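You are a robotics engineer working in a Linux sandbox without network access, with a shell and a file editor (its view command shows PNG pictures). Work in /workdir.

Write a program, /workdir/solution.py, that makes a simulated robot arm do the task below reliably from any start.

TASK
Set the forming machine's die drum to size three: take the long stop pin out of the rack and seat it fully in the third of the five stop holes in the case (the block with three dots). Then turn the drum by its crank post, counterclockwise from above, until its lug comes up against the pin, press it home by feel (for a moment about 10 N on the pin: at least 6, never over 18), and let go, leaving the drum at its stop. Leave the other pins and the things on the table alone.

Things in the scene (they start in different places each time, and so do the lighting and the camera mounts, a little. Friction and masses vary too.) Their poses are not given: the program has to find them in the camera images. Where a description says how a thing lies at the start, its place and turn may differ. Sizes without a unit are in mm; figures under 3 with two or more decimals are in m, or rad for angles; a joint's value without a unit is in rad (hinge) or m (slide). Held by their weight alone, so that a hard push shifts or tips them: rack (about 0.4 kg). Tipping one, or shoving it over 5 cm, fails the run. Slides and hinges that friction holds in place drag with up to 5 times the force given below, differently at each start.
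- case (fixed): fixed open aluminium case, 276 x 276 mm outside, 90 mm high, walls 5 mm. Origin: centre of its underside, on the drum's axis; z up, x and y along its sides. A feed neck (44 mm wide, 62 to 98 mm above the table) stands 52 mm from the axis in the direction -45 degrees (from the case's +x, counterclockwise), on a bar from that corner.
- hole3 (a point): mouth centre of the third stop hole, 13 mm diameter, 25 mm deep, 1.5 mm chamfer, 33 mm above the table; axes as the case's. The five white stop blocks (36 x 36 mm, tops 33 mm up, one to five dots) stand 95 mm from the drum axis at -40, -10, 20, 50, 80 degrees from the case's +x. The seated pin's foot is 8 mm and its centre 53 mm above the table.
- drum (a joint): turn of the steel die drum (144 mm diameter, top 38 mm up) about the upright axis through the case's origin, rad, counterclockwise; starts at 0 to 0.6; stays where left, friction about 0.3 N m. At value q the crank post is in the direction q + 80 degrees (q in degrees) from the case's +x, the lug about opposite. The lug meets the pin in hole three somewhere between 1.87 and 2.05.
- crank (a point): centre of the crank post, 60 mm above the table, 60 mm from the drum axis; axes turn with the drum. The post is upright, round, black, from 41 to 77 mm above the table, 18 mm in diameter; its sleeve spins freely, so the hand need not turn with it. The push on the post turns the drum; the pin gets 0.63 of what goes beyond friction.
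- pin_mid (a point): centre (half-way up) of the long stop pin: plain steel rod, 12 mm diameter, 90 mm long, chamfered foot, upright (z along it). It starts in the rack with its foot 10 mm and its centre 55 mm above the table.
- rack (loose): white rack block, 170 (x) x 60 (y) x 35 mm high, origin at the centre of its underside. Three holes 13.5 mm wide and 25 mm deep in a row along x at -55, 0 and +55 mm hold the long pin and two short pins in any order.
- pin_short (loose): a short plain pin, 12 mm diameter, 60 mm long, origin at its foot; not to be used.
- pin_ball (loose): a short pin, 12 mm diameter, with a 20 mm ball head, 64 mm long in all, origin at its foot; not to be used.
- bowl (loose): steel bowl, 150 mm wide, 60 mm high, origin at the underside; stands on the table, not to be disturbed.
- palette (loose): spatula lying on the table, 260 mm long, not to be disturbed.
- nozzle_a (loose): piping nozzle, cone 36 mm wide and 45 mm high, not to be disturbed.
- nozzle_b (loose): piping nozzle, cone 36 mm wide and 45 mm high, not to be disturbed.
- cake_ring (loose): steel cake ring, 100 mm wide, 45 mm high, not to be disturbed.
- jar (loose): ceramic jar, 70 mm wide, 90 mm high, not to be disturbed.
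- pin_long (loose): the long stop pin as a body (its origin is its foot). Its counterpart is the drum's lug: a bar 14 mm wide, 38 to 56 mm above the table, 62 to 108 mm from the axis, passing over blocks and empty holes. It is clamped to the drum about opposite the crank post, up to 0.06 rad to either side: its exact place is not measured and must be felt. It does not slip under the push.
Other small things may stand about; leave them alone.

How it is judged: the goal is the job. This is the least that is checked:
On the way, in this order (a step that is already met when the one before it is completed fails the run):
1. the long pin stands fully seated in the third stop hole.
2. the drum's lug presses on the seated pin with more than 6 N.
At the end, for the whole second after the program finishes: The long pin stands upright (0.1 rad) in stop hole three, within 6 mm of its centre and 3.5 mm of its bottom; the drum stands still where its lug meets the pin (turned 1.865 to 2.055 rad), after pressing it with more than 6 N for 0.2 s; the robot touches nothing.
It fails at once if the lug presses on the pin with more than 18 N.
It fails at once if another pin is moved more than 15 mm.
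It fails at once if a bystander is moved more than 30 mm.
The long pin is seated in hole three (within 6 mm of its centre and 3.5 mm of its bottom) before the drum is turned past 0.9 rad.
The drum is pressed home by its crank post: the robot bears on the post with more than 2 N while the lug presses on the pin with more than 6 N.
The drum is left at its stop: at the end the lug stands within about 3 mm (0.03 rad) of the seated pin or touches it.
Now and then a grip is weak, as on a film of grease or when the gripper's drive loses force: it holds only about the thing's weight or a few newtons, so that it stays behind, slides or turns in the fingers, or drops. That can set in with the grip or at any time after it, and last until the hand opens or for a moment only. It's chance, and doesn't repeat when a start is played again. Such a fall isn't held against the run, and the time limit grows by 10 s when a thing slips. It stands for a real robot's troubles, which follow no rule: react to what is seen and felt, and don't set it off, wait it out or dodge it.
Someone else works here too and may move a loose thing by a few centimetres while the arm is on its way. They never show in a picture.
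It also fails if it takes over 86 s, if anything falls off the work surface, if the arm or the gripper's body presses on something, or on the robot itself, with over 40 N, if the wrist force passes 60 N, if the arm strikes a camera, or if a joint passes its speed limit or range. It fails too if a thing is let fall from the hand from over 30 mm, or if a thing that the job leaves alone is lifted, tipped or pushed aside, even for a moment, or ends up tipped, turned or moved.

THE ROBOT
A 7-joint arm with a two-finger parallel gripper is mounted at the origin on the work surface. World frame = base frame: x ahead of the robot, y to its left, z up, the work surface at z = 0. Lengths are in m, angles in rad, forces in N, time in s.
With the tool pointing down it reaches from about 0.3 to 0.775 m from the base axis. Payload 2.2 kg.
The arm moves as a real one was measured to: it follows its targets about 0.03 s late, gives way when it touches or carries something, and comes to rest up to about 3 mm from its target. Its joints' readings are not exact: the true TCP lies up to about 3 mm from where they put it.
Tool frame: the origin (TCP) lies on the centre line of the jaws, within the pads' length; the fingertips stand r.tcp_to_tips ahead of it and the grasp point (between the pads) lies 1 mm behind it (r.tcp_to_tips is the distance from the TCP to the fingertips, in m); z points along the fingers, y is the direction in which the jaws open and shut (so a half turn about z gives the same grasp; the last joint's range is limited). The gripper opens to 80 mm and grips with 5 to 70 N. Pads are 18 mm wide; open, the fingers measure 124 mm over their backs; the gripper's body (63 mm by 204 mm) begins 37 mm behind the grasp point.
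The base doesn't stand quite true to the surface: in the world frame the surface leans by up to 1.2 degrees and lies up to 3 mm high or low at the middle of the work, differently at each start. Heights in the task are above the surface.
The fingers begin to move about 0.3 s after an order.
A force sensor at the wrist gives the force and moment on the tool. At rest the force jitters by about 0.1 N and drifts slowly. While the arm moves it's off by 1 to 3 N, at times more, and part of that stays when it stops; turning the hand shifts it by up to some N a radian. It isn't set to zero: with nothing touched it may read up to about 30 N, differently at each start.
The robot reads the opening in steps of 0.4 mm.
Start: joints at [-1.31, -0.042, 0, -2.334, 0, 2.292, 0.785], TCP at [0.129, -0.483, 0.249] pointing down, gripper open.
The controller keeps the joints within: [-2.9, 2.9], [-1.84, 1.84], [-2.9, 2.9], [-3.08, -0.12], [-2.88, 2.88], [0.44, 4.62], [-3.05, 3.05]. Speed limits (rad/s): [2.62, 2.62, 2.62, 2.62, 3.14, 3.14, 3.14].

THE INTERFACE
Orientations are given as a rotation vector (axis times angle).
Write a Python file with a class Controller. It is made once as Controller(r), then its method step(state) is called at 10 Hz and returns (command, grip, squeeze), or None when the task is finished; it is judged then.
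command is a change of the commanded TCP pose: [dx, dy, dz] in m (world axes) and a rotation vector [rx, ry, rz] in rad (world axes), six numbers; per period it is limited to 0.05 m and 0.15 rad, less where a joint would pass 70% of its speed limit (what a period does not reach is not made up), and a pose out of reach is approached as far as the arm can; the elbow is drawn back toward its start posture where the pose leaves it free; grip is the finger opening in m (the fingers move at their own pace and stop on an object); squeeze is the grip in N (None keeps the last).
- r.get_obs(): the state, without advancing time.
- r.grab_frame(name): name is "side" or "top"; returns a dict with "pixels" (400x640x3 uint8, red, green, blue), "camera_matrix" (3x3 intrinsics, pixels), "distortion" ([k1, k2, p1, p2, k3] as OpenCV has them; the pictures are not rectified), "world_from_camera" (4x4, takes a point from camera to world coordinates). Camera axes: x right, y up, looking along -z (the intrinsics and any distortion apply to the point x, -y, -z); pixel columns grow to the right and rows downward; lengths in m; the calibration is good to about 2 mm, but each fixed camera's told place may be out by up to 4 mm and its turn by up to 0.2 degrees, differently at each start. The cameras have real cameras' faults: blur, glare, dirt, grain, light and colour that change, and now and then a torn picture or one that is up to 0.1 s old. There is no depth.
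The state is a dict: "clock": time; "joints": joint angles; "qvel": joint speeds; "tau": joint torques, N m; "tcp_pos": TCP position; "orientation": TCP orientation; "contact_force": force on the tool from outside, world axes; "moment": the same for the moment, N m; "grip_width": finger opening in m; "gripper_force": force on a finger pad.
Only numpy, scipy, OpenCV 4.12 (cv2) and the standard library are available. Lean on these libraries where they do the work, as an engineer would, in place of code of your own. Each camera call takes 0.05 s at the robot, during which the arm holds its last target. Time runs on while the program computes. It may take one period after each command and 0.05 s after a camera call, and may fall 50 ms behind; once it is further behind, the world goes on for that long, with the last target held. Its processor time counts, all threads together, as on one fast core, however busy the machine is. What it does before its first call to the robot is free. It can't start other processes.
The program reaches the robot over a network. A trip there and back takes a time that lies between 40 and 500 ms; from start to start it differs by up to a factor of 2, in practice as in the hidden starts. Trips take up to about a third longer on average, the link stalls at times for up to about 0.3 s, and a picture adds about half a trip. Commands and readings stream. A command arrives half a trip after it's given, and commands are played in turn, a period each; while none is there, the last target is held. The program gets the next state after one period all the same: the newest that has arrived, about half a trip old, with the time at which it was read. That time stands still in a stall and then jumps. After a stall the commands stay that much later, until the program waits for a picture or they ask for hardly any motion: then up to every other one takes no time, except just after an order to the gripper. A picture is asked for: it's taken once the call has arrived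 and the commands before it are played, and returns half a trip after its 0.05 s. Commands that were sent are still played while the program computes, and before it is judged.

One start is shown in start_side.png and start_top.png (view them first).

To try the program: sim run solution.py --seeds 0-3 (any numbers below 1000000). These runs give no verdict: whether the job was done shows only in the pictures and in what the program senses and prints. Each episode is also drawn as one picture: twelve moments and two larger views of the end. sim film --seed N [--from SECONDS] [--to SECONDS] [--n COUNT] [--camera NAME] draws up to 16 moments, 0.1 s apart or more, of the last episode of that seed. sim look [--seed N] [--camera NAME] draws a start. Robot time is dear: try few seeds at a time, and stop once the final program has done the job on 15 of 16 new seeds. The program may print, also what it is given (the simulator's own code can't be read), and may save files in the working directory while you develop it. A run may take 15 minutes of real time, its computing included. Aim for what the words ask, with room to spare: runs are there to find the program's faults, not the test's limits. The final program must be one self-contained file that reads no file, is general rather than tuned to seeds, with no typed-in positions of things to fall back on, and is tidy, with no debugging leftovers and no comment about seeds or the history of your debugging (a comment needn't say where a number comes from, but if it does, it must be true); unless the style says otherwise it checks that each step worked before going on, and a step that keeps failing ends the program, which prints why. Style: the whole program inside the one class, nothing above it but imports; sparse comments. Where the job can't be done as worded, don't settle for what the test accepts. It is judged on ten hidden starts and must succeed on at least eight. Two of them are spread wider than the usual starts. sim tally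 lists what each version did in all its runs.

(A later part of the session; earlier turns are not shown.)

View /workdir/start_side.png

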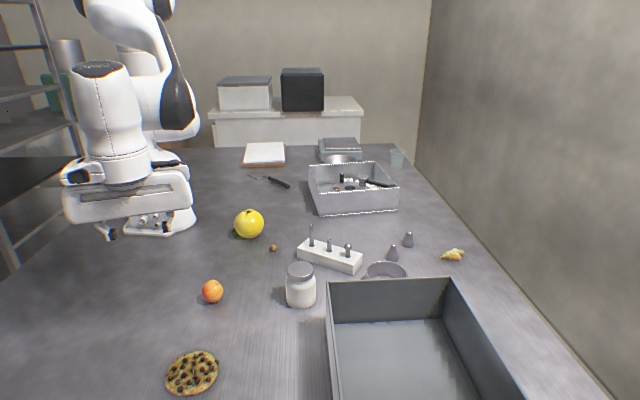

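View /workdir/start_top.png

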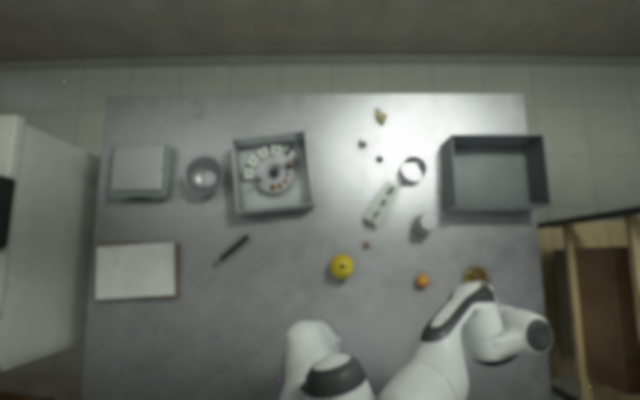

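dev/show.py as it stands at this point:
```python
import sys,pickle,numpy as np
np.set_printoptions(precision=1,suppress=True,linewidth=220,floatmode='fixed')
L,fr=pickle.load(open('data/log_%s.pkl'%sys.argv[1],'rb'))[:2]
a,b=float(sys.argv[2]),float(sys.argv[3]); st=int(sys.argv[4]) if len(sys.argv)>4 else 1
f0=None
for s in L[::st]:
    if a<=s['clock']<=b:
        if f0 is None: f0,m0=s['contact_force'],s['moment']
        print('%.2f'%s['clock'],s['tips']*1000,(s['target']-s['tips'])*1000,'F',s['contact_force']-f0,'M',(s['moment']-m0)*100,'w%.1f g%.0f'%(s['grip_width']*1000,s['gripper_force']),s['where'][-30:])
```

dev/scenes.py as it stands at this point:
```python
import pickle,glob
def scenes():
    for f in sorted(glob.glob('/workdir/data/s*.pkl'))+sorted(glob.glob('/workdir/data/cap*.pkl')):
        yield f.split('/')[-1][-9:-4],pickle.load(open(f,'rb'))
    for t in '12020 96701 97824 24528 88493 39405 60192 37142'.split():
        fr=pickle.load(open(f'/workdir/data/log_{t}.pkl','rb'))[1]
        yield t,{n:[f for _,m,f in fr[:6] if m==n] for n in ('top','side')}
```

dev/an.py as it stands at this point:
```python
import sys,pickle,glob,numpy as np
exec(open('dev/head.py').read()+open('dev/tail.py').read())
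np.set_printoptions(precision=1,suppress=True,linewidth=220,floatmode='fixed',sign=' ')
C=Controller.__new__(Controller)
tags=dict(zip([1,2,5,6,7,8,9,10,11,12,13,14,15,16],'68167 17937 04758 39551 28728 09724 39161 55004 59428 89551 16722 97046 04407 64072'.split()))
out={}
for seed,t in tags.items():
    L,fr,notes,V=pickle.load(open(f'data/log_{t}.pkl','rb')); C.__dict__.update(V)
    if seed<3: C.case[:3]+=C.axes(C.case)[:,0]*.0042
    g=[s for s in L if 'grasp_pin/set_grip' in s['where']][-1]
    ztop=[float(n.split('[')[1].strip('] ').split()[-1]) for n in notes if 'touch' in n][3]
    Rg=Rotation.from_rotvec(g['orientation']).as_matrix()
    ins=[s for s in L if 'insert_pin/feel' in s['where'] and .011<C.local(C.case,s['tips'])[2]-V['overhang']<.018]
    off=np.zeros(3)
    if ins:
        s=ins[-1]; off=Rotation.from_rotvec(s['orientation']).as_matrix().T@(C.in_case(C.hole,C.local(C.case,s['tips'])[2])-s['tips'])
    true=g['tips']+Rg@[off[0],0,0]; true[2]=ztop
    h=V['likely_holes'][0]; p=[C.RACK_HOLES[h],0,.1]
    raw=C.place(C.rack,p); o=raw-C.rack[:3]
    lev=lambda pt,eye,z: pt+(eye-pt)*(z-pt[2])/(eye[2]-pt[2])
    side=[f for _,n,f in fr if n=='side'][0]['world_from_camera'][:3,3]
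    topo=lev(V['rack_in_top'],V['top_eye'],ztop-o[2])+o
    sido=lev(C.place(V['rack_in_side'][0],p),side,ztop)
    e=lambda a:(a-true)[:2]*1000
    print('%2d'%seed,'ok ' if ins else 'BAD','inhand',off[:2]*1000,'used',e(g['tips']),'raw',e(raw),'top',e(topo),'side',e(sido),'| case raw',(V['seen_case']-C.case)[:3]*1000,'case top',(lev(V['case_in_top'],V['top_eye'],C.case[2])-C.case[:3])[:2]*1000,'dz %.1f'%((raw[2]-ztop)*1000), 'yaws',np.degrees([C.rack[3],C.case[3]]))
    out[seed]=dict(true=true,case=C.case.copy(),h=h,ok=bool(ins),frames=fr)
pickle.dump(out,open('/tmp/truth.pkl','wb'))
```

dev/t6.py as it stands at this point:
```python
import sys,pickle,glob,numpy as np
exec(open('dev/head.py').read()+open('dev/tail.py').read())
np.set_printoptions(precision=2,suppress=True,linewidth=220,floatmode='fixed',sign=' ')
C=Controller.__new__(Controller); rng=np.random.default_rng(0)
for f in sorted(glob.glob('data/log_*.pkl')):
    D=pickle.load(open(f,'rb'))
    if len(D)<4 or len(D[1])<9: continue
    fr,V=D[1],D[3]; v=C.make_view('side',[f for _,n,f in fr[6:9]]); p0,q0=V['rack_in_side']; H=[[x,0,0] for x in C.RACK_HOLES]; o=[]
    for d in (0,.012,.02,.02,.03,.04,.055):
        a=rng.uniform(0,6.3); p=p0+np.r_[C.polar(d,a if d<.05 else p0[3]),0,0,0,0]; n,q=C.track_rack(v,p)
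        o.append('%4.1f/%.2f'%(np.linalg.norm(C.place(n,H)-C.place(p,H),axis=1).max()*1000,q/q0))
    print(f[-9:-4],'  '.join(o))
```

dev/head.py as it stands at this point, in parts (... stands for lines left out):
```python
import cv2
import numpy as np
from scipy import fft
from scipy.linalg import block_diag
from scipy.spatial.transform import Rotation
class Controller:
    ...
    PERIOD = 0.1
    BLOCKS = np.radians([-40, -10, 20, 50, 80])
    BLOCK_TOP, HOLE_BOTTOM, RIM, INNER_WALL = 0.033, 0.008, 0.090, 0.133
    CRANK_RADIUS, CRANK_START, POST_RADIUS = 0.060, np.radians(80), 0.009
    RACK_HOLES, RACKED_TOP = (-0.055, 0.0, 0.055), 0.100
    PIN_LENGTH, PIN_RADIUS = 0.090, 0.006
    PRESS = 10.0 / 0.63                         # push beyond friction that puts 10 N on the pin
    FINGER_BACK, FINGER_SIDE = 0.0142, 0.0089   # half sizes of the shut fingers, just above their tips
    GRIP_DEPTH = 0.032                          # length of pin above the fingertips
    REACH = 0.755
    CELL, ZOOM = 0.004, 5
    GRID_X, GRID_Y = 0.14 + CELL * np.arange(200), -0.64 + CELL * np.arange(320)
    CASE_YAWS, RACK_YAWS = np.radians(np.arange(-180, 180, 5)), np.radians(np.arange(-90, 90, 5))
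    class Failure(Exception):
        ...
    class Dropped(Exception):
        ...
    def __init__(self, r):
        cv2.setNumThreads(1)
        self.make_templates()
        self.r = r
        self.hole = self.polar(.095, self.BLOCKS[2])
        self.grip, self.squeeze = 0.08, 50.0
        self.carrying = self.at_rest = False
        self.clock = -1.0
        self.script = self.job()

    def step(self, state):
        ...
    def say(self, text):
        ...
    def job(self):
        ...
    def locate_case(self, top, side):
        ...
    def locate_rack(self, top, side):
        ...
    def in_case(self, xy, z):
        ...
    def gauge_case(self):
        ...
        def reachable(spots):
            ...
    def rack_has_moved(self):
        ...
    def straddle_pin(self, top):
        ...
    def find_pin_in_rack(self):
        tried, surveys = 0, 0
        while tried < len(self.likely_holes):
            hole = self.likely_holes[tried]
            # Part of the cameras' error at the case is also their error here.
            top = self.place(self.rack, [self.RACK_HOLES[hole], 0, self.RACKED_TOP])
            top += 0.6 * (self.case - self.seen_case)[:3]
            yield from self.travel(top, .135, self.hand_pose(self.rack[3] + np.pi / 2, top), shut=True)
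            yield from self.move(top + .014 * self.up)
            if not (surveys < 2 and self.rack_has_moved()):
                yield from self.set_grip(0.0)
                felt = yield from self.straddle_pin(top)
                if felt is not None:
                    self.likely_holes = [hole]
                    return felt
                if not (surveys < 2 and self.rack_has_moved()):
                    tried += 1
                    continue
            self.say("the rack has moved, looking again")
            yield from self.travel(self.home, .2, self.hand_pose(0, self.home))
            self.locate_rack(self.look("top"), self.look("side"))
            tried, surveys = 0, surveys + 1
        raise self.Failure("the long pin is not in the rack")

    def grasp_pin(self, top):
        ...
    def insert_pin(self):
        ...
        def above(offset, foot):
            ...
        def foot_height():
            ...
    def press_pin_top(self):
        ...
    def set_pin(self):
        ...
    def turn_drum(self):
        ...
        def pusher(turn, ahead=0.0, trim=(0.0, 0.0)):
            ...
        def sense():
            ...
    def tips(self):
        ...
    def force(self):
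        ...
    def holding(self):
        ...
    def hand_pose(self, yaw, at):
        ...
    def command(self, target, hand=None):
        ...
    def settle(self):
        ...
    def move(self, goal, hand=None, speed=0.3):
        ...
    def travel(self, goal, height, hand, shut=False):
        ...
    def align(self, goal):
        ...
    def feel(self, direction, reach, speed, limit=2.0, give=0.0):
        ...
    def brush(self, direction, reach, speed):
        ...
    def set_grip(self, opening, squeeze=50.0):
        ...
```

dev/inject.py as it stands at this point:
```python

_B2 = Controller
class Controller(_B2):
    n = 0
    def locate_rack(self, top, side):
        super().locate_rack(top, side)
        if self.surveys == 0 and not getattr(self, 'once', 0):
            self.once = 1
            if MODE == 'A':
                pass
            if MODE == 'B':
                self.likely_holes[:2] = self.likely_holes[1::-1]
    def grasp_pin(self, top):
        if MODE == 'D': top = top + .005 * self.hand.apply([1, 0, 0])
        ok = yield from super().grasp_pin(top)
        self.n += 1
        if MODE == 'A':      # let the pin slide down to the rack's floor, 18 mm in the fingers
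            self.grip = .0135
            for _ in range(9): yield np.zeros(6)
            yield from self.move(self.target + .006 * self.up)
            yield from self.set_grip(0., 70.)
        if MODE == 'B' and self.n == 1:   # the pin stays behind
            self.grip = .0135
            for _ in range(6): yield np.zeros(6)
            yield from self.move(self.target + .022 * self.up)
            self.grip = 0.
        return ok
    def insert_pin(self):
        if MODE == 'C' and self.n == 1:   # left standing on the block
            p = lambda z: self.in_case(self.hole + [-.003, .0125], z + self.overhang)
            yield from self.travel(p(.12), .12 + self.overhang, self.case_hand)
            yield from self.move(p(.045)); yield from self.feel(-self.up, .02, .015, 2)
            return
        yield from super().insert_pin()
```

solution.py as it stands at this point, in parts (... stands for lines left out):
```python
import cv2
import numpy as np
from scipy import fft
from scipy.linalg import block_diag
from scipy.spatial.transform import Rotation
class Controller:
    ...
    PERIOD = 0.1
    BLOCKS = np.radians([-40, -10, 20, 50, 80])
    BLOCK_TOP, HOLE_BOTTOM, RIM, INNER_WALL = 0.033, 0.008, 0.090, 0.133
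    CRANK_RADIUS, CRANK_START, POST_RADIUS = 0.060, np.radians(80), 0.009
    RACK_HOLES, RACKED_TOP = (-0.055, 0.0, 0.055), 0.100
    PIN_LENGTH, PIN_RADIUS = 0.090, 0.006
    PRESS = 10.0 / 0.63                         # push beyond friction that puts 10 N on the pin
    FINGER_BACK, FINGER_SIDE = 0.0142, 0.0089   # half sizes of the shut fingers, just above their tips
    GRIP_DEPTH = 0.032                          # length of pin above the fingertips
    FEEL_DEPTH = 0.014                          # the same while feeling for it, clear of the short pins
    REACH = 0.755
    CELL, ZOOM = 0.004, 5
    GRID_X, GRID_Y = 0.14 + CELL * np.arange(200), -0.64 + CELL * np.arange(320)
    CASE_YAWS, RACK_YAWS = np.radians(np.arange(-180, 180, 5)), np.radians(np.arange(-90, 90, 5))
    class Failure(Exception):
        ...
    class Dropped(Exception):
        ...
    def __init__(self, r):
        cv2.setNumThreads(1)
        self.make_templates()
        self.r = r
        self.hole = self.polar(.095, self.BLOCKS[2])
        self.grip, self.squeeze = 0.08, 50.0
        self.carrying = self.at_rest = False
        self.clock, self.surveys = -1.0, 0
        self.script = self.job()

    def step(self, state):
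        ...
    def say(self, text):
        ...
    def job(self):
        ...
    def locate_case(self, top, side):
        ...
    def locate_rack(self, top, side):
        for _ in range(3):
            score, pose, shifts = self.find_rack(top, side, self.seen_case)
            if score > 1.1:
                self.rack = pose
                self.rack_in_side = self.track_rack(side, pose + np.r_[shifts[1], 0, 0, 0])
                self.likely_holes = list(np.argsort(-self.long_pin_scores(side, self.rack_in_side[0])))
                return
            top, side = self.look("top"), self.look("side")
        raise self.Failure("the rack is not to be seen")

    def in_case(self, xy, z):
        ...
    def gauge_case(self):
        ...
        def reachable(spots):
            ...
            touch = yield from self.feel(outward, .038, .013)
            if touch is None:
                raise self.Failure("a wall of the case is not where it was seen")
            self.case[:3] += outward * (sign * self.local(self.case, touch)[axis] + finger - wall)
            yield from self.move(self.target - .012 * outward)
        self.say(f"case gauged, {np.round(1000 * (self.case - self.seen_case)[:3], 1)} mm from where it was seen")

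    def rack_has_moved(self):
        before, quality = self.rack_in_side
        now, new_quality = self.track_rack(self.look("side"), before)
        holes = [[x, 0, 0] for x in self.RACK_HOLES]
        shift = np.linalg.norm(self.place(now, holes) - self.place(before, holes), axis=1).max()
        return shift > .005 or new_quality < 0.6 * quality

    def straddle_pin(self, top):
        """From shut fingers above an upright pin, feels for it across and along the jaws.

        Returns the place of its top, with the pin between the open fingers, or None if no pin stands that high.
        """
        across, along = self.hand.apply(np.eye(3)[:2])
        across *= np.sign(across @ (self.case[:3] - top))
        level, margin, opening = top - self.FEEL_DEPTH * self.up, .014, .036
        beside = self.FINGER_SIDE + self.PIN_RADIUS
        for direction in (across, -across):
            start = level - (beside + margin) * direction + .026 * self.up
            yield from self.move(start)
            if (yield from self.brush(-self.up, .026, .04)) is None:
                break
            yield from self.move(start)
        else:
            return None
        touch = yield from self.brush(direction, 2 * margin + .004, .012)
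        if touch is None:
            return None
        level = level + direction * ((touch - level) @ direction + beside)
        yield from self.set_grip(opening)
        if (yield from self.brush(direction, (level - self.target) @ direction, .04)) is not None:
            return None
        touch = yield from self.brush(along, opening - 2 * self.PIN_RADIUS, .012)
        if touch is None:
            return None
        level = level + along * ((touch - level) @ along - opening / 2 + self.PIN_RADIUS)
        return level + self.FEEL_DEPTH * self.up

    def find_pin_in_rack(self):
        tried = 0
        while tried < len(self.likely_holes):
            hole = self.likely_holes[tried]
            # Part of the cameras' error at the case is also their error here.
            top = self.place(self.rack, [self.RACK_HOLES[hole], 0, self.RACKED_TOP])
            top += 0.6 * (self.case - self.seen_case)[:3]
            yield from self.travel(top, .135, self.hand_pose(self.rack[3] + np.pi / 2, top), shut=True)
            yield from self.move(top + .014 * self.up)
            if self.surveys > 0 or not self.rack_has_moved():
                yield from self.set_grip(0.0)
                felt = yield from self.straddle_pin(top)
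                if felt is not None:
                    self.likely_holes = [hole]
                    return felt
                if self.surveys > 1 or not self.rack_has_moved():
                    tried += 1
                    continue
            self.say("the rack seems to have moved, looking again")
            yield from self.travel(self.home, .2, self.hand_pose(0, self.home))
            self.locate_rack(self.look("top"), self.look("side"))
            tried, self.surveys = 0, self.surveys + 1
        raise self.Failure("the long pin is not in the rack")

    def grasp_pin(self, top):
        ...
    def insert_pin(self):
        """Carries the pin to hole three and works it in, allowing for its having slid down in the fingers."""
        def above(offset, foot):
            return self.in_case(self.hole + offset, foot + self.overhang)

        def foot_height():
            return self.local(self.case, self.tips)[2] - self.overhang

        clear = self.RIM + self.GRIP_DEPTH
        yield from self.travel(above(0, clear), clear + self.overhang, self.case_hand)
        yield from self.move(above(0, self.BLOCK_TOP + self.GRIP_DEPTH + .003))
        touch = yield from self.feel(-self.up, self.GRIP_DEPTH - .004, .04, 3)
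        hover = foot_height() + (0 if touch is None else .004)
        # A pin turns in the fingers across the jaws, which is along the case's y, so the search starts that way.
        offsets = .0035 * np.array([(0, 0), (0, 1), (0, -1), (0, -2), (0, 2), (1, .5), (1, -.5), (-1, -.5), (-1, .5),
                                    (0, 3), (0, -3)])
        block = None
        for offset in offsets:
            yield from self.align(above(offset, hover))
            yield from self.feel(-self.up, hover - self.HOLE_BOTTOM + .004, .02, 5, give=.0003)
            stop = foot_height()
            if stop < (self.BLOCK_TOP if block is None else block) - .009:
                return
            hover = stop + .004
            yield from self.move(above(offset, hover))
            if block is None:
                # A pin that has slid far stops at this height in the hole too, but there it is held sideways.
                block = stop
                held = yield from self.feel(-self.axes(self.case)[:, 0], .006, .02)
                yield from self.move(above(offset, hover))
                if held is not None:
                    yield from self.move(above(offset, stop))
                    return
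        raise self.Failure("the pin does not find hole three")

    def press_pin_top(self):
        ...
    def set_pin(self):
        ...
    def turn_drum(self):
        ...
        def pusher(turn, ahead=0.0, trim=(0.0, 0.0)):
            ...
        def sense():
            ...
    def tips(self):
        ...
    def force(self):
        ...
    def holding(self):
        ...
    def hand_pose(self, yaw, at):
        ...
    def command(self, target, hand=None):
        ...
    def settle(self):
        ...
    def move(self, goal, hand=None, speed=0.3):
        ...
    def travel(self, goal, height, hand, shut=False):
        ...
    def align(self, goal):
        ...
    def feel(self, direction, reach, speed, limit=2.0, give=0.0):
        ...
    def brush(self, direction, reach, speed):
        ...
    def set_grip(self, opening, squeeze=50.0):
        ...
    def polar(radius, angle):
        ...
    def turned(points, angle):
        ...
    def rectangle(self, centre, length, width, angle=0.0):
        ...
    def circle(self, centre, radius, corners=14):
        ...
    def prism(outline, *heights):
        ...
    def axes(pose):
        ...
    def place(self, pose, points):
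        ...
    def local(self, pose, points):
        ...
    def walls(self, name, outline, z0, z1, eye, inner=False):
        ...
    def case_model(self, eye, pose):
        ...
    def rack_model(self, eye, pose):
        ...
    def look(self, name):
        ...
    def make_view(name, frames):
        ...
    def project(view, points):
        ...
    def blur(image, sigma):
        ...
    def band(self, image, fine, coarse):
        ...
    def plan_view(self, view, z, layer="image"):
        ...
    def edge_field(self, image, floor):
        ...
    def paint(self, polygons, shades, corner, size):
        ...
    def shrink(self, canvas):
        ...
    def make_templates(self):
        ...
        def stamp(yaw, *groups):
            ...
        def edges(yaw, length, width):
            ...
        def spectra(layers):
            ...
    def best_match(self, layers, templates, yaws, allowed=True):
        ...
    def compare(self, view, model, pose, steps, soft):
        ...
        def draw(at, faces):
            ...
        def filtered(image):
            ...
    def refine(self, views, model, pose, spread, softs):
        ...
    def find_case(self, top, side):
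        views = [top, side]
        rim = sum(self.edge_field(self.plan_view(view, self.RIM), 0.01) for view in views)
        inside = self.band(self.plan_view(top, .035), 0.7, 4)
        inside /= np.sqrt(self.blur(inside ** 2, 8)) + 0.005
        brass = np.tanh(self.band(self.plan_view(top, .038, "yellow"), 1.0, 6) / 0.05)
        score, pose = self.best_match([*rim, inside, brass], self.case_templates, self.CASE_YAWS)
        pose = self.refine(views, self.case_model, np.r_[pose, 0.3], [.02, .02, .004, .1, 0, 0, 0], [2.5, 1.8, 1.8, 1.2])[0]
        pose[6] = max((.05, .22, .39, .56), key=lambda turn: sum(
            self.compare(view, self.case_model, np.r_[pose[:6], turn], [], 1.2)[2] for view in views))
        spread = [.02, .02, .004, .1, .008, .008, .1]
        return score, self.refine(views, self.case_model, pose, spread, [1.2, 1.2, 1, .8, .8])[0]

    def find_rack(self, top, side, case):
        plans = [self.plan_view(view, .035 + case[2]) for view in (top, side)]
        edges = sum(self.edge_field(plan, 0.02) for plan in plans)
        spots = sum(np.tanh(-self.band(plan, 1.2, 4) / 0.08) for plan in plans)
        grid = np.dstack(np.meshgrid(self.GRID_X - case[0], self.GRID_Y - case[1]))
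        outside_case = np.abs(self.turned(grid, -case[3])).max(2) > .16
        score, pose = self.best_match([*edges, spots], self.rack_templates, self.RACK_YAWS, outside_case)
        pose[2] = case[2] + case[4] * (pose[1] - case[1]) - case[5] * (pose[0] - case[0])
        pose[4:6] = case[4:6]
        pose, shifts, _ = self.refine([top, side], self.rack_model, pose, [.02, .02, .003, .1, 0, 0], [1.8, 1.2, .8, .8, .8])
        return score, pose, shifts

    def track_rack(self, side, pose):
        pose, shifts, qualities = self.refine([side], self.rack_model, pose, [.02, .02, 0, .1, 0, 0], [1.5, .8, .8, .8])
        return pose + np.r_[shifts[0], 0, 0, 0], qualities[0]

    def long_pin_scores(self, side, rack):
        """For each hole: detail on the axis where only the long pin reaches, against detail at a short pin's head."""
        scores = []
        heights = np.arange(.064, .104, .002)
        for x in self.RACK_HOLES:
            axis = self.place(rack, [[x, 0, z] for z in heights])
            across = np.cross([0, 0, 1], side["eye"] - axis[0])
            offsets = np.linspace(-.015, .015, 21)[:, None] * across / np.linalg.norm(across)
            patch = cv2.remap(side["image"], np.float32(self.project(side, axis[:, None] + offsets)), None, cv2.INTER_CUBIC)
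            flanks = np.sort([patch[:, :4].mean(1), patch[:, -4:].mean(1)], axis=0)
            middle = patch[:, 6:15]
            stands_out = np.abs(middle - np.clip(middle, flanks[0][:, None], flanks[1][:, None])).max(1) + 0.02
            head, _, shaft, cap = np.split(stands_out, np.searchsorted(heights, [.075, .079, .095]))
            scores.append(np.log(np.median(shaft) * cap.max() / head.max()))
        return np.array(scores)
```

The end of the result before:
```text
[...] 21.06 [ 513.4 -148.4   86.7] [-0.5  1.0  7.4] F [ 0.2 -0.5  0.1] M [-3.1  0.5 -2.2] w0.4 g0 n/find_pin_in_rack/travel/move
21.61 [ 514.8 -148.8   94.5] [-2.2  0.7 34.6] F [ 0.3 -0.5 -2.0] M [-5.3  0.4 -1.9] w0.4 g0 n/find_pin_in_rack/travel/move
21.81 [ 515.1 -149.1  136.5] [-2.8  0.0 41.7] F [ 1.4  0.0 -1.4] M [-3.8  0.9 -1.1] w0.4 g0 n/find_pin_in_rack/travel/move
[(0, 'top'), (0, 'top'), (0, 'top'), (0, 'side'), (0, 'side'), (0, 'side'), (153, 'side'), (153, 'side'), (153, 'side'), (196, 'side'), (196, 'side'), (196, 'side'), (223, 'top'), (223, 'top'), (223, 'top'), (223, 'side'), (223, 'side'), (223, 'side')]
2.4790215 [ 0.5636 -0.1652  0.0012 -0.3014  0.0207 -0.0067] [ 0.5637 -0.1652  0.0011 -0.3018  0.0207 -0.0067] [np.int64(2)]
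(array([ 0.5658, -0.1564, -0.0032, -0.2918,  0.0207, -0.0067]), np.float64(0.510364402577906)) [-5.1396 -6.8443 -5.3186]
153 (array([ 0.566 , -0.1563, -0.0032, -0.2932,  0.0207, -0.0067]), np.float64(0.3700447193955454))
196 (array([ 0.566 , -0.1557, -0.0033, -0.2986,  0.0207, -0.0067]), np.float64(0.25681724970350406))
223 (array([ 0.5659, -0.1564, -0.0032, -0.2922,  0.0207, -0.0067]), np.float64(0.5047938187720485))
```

```bash
cd /workdir; cat > dev/off.py <<'E'
import sys,pickle,glob,numpy as np
exec(open('solution.py').read())
np.set_printoptions(precision=1,suppress=True,linewidth=220,floatmode='fixed',sign=' ')
C=Controller.__new__(Controller)
for t in '76879 83647 29869 37142 12020 96701 24528 88493 39405 60192 06769 89551 04407'.split():
    L,fr,notes,V=pickle.load(open(f'data/log_{t}.pkl','rb')); C.__dict__.update(V); C.hole=C.polar(.095,C.BLOCKS[2])
    I=[s for s in L if s['where'].endswith('insert_pin/feel') and .013<C.local(C.case,s['tips'])[2]-V['overhang']<.022]
    z=[s for s in L if s['where'].endswith('insert_pin/align/settle')][-1]['contact_force']
    A=C.axes(C.case); p=np.mean([C.local(C.case,s['tips'])[:2]-C.hole for s in I],0)*1000; f=np.mean([(s['contact_force']-z)@A for s in I],0)
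    g=[s for s in L if 'grasp_pin/set_grip' in s['where']]; lf=[s for s in L if s['where'].endswith('grasp_pin/feel')][-3]
    Rg=Rotation.from_rotvec(g[-1]['orientation']).as_matrix()
    tilt=lambda s:np.degrees((-Rotation.from_rotvec(s['orientation']).as_matrix()[:,2])@A)[:2]
    br=[s['gripper_force'] for i,s in enumerate(L) if 'straddle' in s['where'] and s['gripper_force']>.005 and L[i-1]['gripper_force']<=.005]
    mx=max(s['gripper_force'] for s in L if 'straddle' in s['where'])
    print(t,'offset',p,'F',f,'est',p+f[:2]/1.2,'lift F(tool)',(lf['contact_force']-g[-7]['contact_force'])@Rg,'lean',np.degrees(C.case[4:6]),'r %.2f'%np.hypot(*I[0]['tips'][:2]),'tilt',tilt(I[0]),np.array(br)*100,'max %.2f'%mx)
E
python3 dev/off.py; python3 dev/show.py 76879 5 13.4 2 | cut -c1-150
```

```text
76879 offset [ 2.8  1.9] F [ 0.0 -1.1  0.8] est [ 2.8  1.0] lift F(tool) [-0.5 -1.0  1.3] lean [-1.0 -0.8] r 0.63 tilt [ 0.0  0.0] [ 1.4  4.4] max 0.04
83647 offset [ 0.3  2.7] F [ 1.0 -0.1  0.2] est [ 1.1  2.6] lift F(tool) [ 0.4 -1.5  1.4] lean [ 1.2 -0.4] r 0.67 tilt [-0.1 -0.0] [ 6.9  0.6] max 0.07
29869 offset [-0.3  0.4] F [ 1.0  0.7  0.3] est [ 0.6  1.0] lift F(tool) [ 0.4 -0.5  1.9] lean [ 0.9  1.0] r 0.64 tilt [-0.1 -0.1] [ 1.0  1.8] max 0.02
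37142 offset [ 0.3 -0.0] F [ 0.9  0.5  1.0] est [ 1.0  0.4] lift F(tool) [-0.4 -0.8  2.0] lean [-1.2 -0.4] r 0.69 tilt [-0.1 -0.0] [ 2.5  0.9] max 0.02
12020 offset [ 0.4 -0.6] F [ 0.8 -0.2  0.1] est [ 1.1 -0.8] lift F(tool) [-0.4 -0.7  1.3] lean [-0.7 -0.4] r 0.63 tilt [-0.1 -0.0] [ 2.0  1.9] max 0.02
96701 offset [-0.8  0.1] F [ 0.6  0.2 -0.2] est [-0.3  0.3] lift F(tool) [ 0.6 -1.1  1.1] lean [-1.3  0.3] r 0.54 tilt [ 0.0 -0.0] [ 1.6  1.2] max 0.02
24528 offset [-0.4 -0.5] F [ 0.7 -0.1  0.1] est [ 0.2 -0.6] lift F(tool) [ 0.1  0.2  1.1] lean [-0.7  0.4] r 0.61 tilt [-0.0 -0.0] [ 5.2  1.2] max 0.05
88493 offset [ 0.1  0.3] F [ 1.5  0.6  0.6] est [ 1.3  0.7] lift F(tool) [-0.0 -0.1  0.9] lean [ 0.8 -0.2] r 0.57 tilt [-0.1 -0.1] [ 3.2  0.6] max 0.03
39405 offset [ 0.3 -0.4] F [ 1.2 -0.4  0.3] est [ 1.3 -0.7] lift F(tool) [ 0.3 -0.8  0.8] lean [-0.2  0.9] r 0.59 tilt [-0.1 -0.0] [ 1.0  2.7] max 0.03
60192 offset [-0.5  3.2] F [ 0.3 -0.6  0.3] est [-0.2  2.7] lift F(tool) [-0.1  0.4  1.4] lean [ 0.4 -0.0] r 0.70 tilt [ 0.0 -0.0] [ 3.6  7.2] max 0.07
06769 offset [ 0.2  2.9] F [ 1.3 -0.1 -0.1] est [ 1.2  2.8] lift F(tool) [ 0.5 -0.8  1.9] lean [-0.9 -1.1] r 0.70 tilt [-0.1  0.0] [ 1.5  7.4  8.0  3.5  7.0] max 0.08
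89551 offset [ 0.1  0.8] F [ 1.0  1.0  0.1] est [ 0.9  1.6] lift F(tool) [ 0.3 -1.0  0.9] lean [-1.1 -0.5] r 0.53 tilt [-0.1 -0.1] [ 0.9  0.7] max 0.01
04407 offset [ 0.4  0.7] F [ 0.8  1.1  0.6] est [ 1.0  1.6] lift F(tool) [ 0.2 -0.6  1.4] lean [ 0.3  0.9] r 0.60 tilt [-0.1 -0.1] [ 2.0  1.9] max 0.07
5.14 [654.9 179.2 106.7] [-0.4  1.2 -0.8] F [0.0 0.0 0.0] M [0.0 0.0 0.0] w0.4 g0 gauge_case/feel
5.34 [654.8 179.0 106.2] [-0.3  1.3 -3.2] F [ 0.1 -0.3  0.1] M [-1.5 -1.4 -1.2] w0.4 g0 gauge_case/feel
5.54 [654.6 178.9 103.3] [-0.0  1.3 -3.4] F [ 0.4 -0.4 -0.0] M [ 1.1  1.0 -0.9] w0.4 g0 gauge_case/feel
5.73 [654.6 178.8 100.3] [-0.0  1.4 -3.3] F [ 0.1 -0.2  0.2] M [ 0.3 -1.2 -2.6] w0.4 g0 gauge_case/feel
5.94 [654.6 178.8  97.3] [ 0.0  1.4 -3.3] F [-0.0 -0.2  0.6] M [ 0.3 -0.5 -2.0] w0.4 g0 gauge_case/feel
6.14 [654.7 178.8  96.9] [-0.1  1.4 -3.0] F [-2.3 -0.8  7.1] M [-12.1  53.5  -0.8] w0.4 g4 gauge_case/feel/settle
6.34 [654.7 178.8  96.9] [-0.1  1.4 -0.2] F [-2.6 -1.0  7.1] M [-17.5  55.9  -0.8] w0.4 g3 gauge_case/move
6.54 [654.9 178.8  97.6] [-0.4  1.5  7.3] F [ 0.0  0.1 -0.6] M [-1.2 -0.3 -1.3] w0.4 g0 gauge_case/move
6.73 [655.7 179.2 105.7] [-11.1  -4.2  -0.9] F [ 0.6 -0.4  1.2] M [ 2.3 -8.1 -0.9] w0.4 g0 gauge_case/move
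6.94 [644.2 172.9 103.5] [-16.2  -6.7   1.3] F [ 1.7  0.8 -0.3] M [  4.3 -10.2  -1.6] w0.4 g0 gauge_case/move
7.13 [627.6 164.4 105.3] [-2.8  0.0 -4.5] F [-0.6 -0.4  0.2] M [-3.7  7.7 -1.6] w0.4 g0 gauge_case/move
7.34 [624.3 162.6 100.8] [  0.6   1.6 -12.0] F [ 0.5 -0.1  0.8] M [-1.0 -2.2 -2.2] w0.4 g0 gauge_case/move
7.54 [624.3 162.7  86.1] [0.6 1.5 2.7] F [ 0.4 -0.6 -1.3] M [ 0.4  0.0 -1.3] w0.4 g0 gauge_case/feel/settle
7.73 [625.9 163.1  89.1] [-1.0  1.1 -0.3] F [ 0.2 -0.0  0.5] M [ 0.2 -1.2 -1.9] w0.4 g0 gauge_case/feel/settle
7.93 [625.6 163.1  88.9] [ 0.5  1.8 -0.1] F [ 0.1 -0.2  0.2] M [-1.3  0.9 -0.1] w0.4 g0 gauge_case/feel
8.14 [626.1 163.5  89.2] [ 2.3  2.6 -0.4] F [ 0.1 -0.4  0.1] M [-0.9 -0.7 -2.1] w0.4 g0 gauge_case/feel
8.33 [628.4 164.8  89.3] [ 2.3  2.4 -0.5] F [ 0.1 -0.2  0.1] M [ 0.6 -0.4 -1.4] w0.4 g0 gauge_case/feel
8.54 [630.9 166.0  89.3] [ 2.1  2.5 -0.4] F [-0.0 -0.4  0.3] M [-1.4 -1.4 -2.4] w0.4 g0 gauge_case/feel
8.73 [633.0 167.2  89.3] [ 2.2  2.5 -0.5] F [ 0.1 -0.1  0.3] M [-0.7  1.0 -1.8] w0.4 g0 gauge_case/feel
8.94 [635.4 168.5  89.3] [ 2.1  2.5 -0.4] F [ 0.1 -0.5 -0.1] M [-0.5  0.2 -1.1] w0.4 g0 gauge_case/feel
9.13 [637.6 169.7  89.3] [ 2.2  2.5 -0.5] F [-0.1 -0.6 -0.3] M [-1.4 -0.6 -2.0] w0.4 g0 gauge_case/feel
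9.34 [638.7 170.2  89.3] [ 1.1  1.9 -0.5] F [-1.8 -1.3  0.1] M [-17.5  35.5  -2.2] w0.4 g1 gauge_case/feel/settle
9.53 [638.8 170.2  89.3] [-1.5  0.5 -0.5] F [-2.8 -1.3  1.6] M [-23.9  58.4  -1.8] w0.4 g2 gauge_case/move
9.74 [637.7 169.4  88.6] [-8.4 -2.9  0.3] F [ 1.3  0.5 -0.0] M [  4.6 -10.8  -1.5] w0.4 g0 gauge_case/move
9.94 [629.1 165.2  88.6] [-9.6 11.9 -0.1] F [ 0.3 -0.7  0.4] M [-6.8 -1.2 -1.4] w0.4 g0 gauge_case/move
10.14 [619.1 178.6  87.8] [-22.4  23.4  -0.0] F [ 0.6 -1.2  0.2] M [-5.9 -9.5 -2.1] w0.4 g0 gauge_case/move
10.34 [594.3 206.1  87.3] [-14.0  13.6  -0.0] F [-0.1  0.2  0.9] M [ 5.0  4.8 -1.4] w0.4 g0 gauge_case/move
10.54 [579.1 221.8  87.1] [-2.0  1.4  0.1] F [-0.4  0.7  0.2] M [ 4.4  4.9 -1.6] w0.4 g0 gauge_case/feel/settle
10.74 [577.6 222.5  86.7] [-0.5  0.7  0.4] F [ 0.2 -0.2  0.1] M [ 0.5 -0.3 -0.4] w0.4 g0 gauge_case/feel/settle
10.94 [577.7 222.3  86.7] [-1.2  2.1  0.4] F [ 0.1 -0.2  0.3] M [-0.7 -1.0 -0.6] w0.4 g0 gauge_case/feel
11.13 [577.3 223.3  86.7] [-2.1  3.4  0.3] F [ 0.5 -0.5  0.1] M [-2.2 -2.0 -3.1] w0.4 g0 gauge_case/feel
11.34 [576.0 226.2  86.7] [-2.0  2.7  0.3] F [ 0.3 -0.1 -0.2] M [ 0.2 -0.8 -1.0] w0.4 g0 gauge_case/feel
11.54 [574.9 228.2  86.7] [-2.1  3.1  0.3] F [ 0.0 -0.4  0.0] M [-0.5 -1.1 -1.1] w0.4 g0 gauge_case/feel
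11.74 [573.6 230.6  86.6] [-2.0  2.9  0.3] F [-0.1 -0.5  0.0] M [ 0.2 -0.4 -1.3] w0.4 g0 gauge_case/feel
11.93 [572.5 232.8  86.5] [-2.1  3.1  0.3] F [ 0.0 -0.2  0.0] M [-0.0 -2.5 -1.4] w0.4 g0 gauge_case/feel
12.14 [571.2 235.2  86.5] [-2.1  3.0  0.3] F [-0.1 -0.4  0.0] M [-0.2  0.4  0.7] w0.4 g0 gauge_case/feel
12.34 [570.0 237.5  86.4] [-2.1  3.0  0.3] F [ 0.2 -0.3  0.4] M [-1.8 -1.7 -2.4] w0.4 g0 gauge_case/feel
12.54 [568.8 239.8  86.4] [-2.1  3.0  0.3] F [ 0.3 -0.3  0.3] M [-0.0 -0.8 -1.0] w0.4 g0 gauge_case/feel
12.74 [568.4 240.4  86.3] [-2.3  3.5  0.3] F [ 1.8 -3.0 -0.0] M [-64.4 -37.0  -5.1] w0.4 g2 gauge_case/feel/settle
12.94 [568.4 240.4  86.4] [-2.3  3.5  0.3] F [ 2.0 -3.5 -0.2] M [-67.3 -39.1  -4.3] w0.4 g2 gauge_case/feel/settle
13.14 [568.5 240.3  86.4] [ 1.9 -4.3  0.5] F [ 0.9 -1.3 -0.3] M [-28.2 -20.2  -4.0] w0.4 g1 gauge_case/move
13.33 [570.6 235.2  86.4] [ 1.1 -1.8  6.4] F [ 0.2 -0.7 -0.4] M [ 1.1 -0.1 -1.9] w0.4 g0 n/find_pin_in_rack/travel/move
```

```bash
cd /workdir; cp solution.py dev/v_prev.py; python3 - <<'E'
s=open('solution.py').read()
def rep(a,b):
    global s
    assert s.count(a)==1,(a,s.count(a))
    s=s.replace(a,b)
def between(a,b,new):
    global s
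    i=s.index(a); j=s.index(b,i); s=s[:i]+new+s[j:]
between("    def rack_has_moved","    def straddle_pin",'''    def rack_has_moved(self):
        holes = [[x, 0, 0] for x in self.RACK_HOLES]
        now = self.track_rack(self.look("side"), self.rack_in_side)
        return np.linalg.norm(self.place(now, holes) - self.place(self.rack_in_side, holes), axis=1).max() > .007

''')
rep("""                self.rack = pose
                self.rack_in_side = self.track_rack(side, pose + np.r_[shifts[1], 0, 0, 0])
                self.likely_holes = list(np.argsort(-self.long_pin_scores(side, self.rack_in_side[0])))
""","""                self.rack, self.rack_in_side = pose, self.fit_rack(side, pose + np.r_[shifts[1], 0, 0, 0])[1]
                self.likely_holes = list(np.argsort(-self.long_pin_scores(side, self.rack_in_side)))
""")
between("    def find_rack","    def long_pin_scores",'''    def search_rack(self, views, table, allowed):
        plans = [self.plan_view(view, table + .035) for view in views]
        edges = sum(self.edge_field(plan, 0.02) for plan in plans)
        spots = sum(np.tanh(-self.band(plan, 1.2, 4) / 0.08) for plan in plans)
        return self.best_match([*edges, spots], self.rack_templates, self.RACK_YAWS, allowed)

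    def find_rack(self, top, side, case):
        grid = np.dstack(np.meshgrid(self.GRID_X - case[0], self.GRID_Y - case[1]))
        score, pose = self.search_rack([top, side], case[2], np.abs(self.turned(grid, -case[3])).max(2) > .16)
        pose[2] = case[2] + case[4] * (pose[1] - case[1]) - case[5] * (pose[0] - case[0])
        pose[4:6] = case[4:6]
        pose, shifts, _ = self.refine([top, side], self.rack_model, pose, [.02, .02, .003, .1, 0, 0], [1.8, 1.2, .8, .8, .8])
        return score, pose, shifts

    def fit_rack(self, side, pose):
        pose, shifts, qualities = self.refine([side], self.rack_model, pose, [.02, .02, 0, .1, 0, 0], [1.5, .8, .8, .8])
        return qualities[0], pose + np.r_[shifts[0], 0, 0, 0]

    def track_rack(self, side, pose):
        """The rack in the side picture alone: where it was, unless it fits clearly better nearby."""
        near = np.hypot(*np.meshgrid(self.GRID_X - pose[0], self.GRID_Y - pose[1])) < .08
        x, y, _, yaw = self.search_rack([side], pose[2], near)[1][:4]
        old_quality, old = self.fit_rack(side, pose)
        new_quality, new = self.fit_rack(side, np.r_[x, y, pose[2], yaw, pose[4:]])
        return new if new_quality > 1.15 * old_quality else old

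''')
rep("""        beside = self.FINGER_SIDE + self.PIN_RADIUS
""","""        beside, lean = self.FINGER_SIDE + self.PIN_RADIUS, .001     # the pin leans a little before it is felt
""")
rep("@ direction + beside)","@ direction + beside - lean)")
rep("- opening / 2 + self.PIN_RADIUS)","- opening / 2 + self.PIN_RADIUS - lean)")
rep("0.0142, 0.0089","0.0145, 0.0089")
between("        offsets = .0035","        block = None",'''        offsets = .0035 * np.array([(0, 0), (0, 1), (0, -1), (.87, .5), (.87, -.5), (-.87, .5), (-.87, -.5),
                                    (0, 2), (0, -2), (0, 3), (0, -3)])
''')
open('solution.py','w').write(s)
E
cat > dev/t6.py <<'E'
import sys,pickle,glob,numpy as np
exec(open('solution.py').read())
np.set_printoptions(precision=2,suppress=True,linewidth=220)
C=Controller(None); rng=np.random.default_rng(0); still=[];moved=[];lean=[]
for f in sorted(glob.glob('data/log_*.pkl')):
    D=pickle.load(open(f,'rb'))
    if len(D)<4 or len(D[1])<9: continue
    L,fr,_,V=D; p0=V['rack_in_side'][0]; H=[[x,0,0] for x in C.RACK_HOLES]
    for i in range(6,len(fr),3):
      if fr[i][1]!='side': continue
      v=C.make_view('side',[f for _,n,f in fr[i:i+3]])
      for d in (0,.012,.02,.03,.04,.055):
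        a=rng.uniform(0,6.3); p=p0+np.r_[C.polar(d,a if d<.05 else p0[3]),0,0,0,0]; n=C.track_rack(v,p)
        (moved if d else still).append(np.linalg.norm(C.place(n,H)-C.place(p,H),axis=1).max()*1000)
    if f[-9:-4] in ('59428','97715','97824','96874','06769'): continue
    g=[s for s in L if 'grasp_pin/set_grip' in s['where']][-1]; e=[s for s in L if 'insert_pin' in s['where']][-1]
    d=(g['tips']-e['tips']); c=V['case']; n=np.linalg.norm(d[:2])
    lean.append(np.degrees([(d[2]-.003)/n,(c[4]*d[1]-c[5]*d[0])/n]))
print(len(still),np.sort(still)[-5:],len(moved),np.sort(moved)[:6]); lean=np.array(lean); print(lean.T,np.polyfit(lean[:,1],lean[:,0],1),lean.std(0),(lean[:,0]-lean[:,1]).std())
E
OMP_NUM_THREADS=1 python3 dev/t6.py
```

```text
40 [1.4  1.47 1.65 1.94 3.79] 200 [ 6.43 11.29 11.7  11.85 11.86 11.9 ]
[[-1.07 -1.05 -0.94  0.16  0.28  0.04 -0.91  0.28 -1.13  0.32 -1.09  0.54  0.42 -0.04  0.05  0.26  0.34  0.04 -1.07 -0.85 -1.33  0.38 -0.03 -0.  ]
 [-0.52 -0.28 -0.25  1.01  0.52  0.68 -0.85  0.82 -0.29 -0.19  0.7   0.75  0.51  0.53  0.22 -0.41  0.6   0.06  0.52 -1.23 -0.84  1.04  1.12  0.41]] [ 0.59 -0.38] [0.63 0.64] 0.5673159764162589
```

```bash
cd /workdir; python3 - <<'E'
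s=open('solution.py').read()
def rep(a,b):
    global s
    assert s.count(a)==1,(a,s.count(a))
    s=s.replace(a,b)
def between(a,b,new):
    global s
    i=s.index(a); j=s.index(b,i); s=s[:i]+new+s[j:]
rep("""        return score, self.refine(views, self.case_model, pose, spread, [1.2, 1.2, 1, .8, .8])[0]
""","""        pose = self.refine(views, self.case_model, pose, spread, [1.2, 1.2, 1, .8, .8])[0]
        pose[4:6] /= 2      # the fitted lean is about as uncertain as it is large
        return score, pose
""")
between("            if self.surveys > 0 or","        raise self.Failure(\"the long pin is not in",'''            if surveys < 2 and self.rack_has_moved():
                self.say("the rack has moved, looking again")
                yield from self.travel(self.home, .2, self.hand_pose(0, self.home))
                self.locate_rack(self.look("top"), self.look("side"))
                tried, surveys = 0, surveys + 1
                continue
            yield from self.set_grip(0.0)
            felt = yield from self.straddle_pin(top)
            if felt is not None:
                self.likely_holes = [hole]
                return felt
            self.say(f"no long pin felt in rack hole {hole + 1}")
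            tried += 1
''')
rep("        tried = 0\n","        tried, surveys = 0, 0\n")
rep("self.clock, self.surveys = -1.0, 0","self.clock = -1.0")
open('solution.py','w').write(s)
t=open('dev/inject.py').read().replace("self.surveys == 0 and ","").replace("                pass\n","                pass\n            if MODE == 'M':\n                self.rack[:2] += [.015, .022]; self.rack_in_side[:2] += [.015, .022]\n")
open('dev/inject.py','w').write(t)
E
(cat solution.py dev/logger.py; echo "MODE='M'"; cat dev/inject.py) > dev/inj_M.py; python3 -m py_compile solution.py dev/inj_M.py && sim run solution.py --seeds 1008,1015 | grep -v -e printed -e drawn && sim run dev/inj_M.py --seeds 34 | grep -v -e printed -e drawn
```

```text
seed 1008: ran (55.6 s, 0.43 s of it while the program computed)
  peaks (forces smoothed over 0.04 s; joint_speed as a share of its limit): {'wrist_N': 26.79, 'joint_speed': 0.4}
     13.3 s  case gauged, [-3.2  2.1  4.3] mm from where it was seen
     39.3 s  pin seated, its top within 1.1 mm of the right height
     52.6 s  pressed home at 1.96 rad with 10.1 N on the pin (drag 8.9 N)
seed 1015: ran (60.58 s, 0.48 s of it while the program computed)
  peaks (forces smoothed over 0.04 s; joint_speed as a share of its limit): {'wrist_N': 31.78, 'joint_speed': 0.42}
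     13.5 s  case gauged, [ 2.3 -0.2 -0.2] mm from where it was seen
     20.7 s  no long pin felt in rack hole 1
     43.5 s  pin seated, its top within 0.9 mm of the right height
     57.6 s  pressed home at 2.06 rad with 9.5 N on the pin (drag 16.7 N)
2 run
seed 34: ran (64.97 s, 0.51 s of it while the program computed)
  peaks (forces smoothed over 0.04 s; joint_speed as a share of its limit): {'wrist_N': 23.59, 'joint_speed': 0.44}
     14.3 s  case gauged, [-1.8  6.2 -1.7] mm from where it was seen
     17.1 s  the rack has moved, looking again
     33.4 s  the grip is weak, gripping again
     48.7 s  pin seated, its top within 0.4 mm of the right height
     62.0 s  pressed home at 1.95 rad with 9.4 N on the pin (drag 9.1 N)
    log 05296
1 run
```

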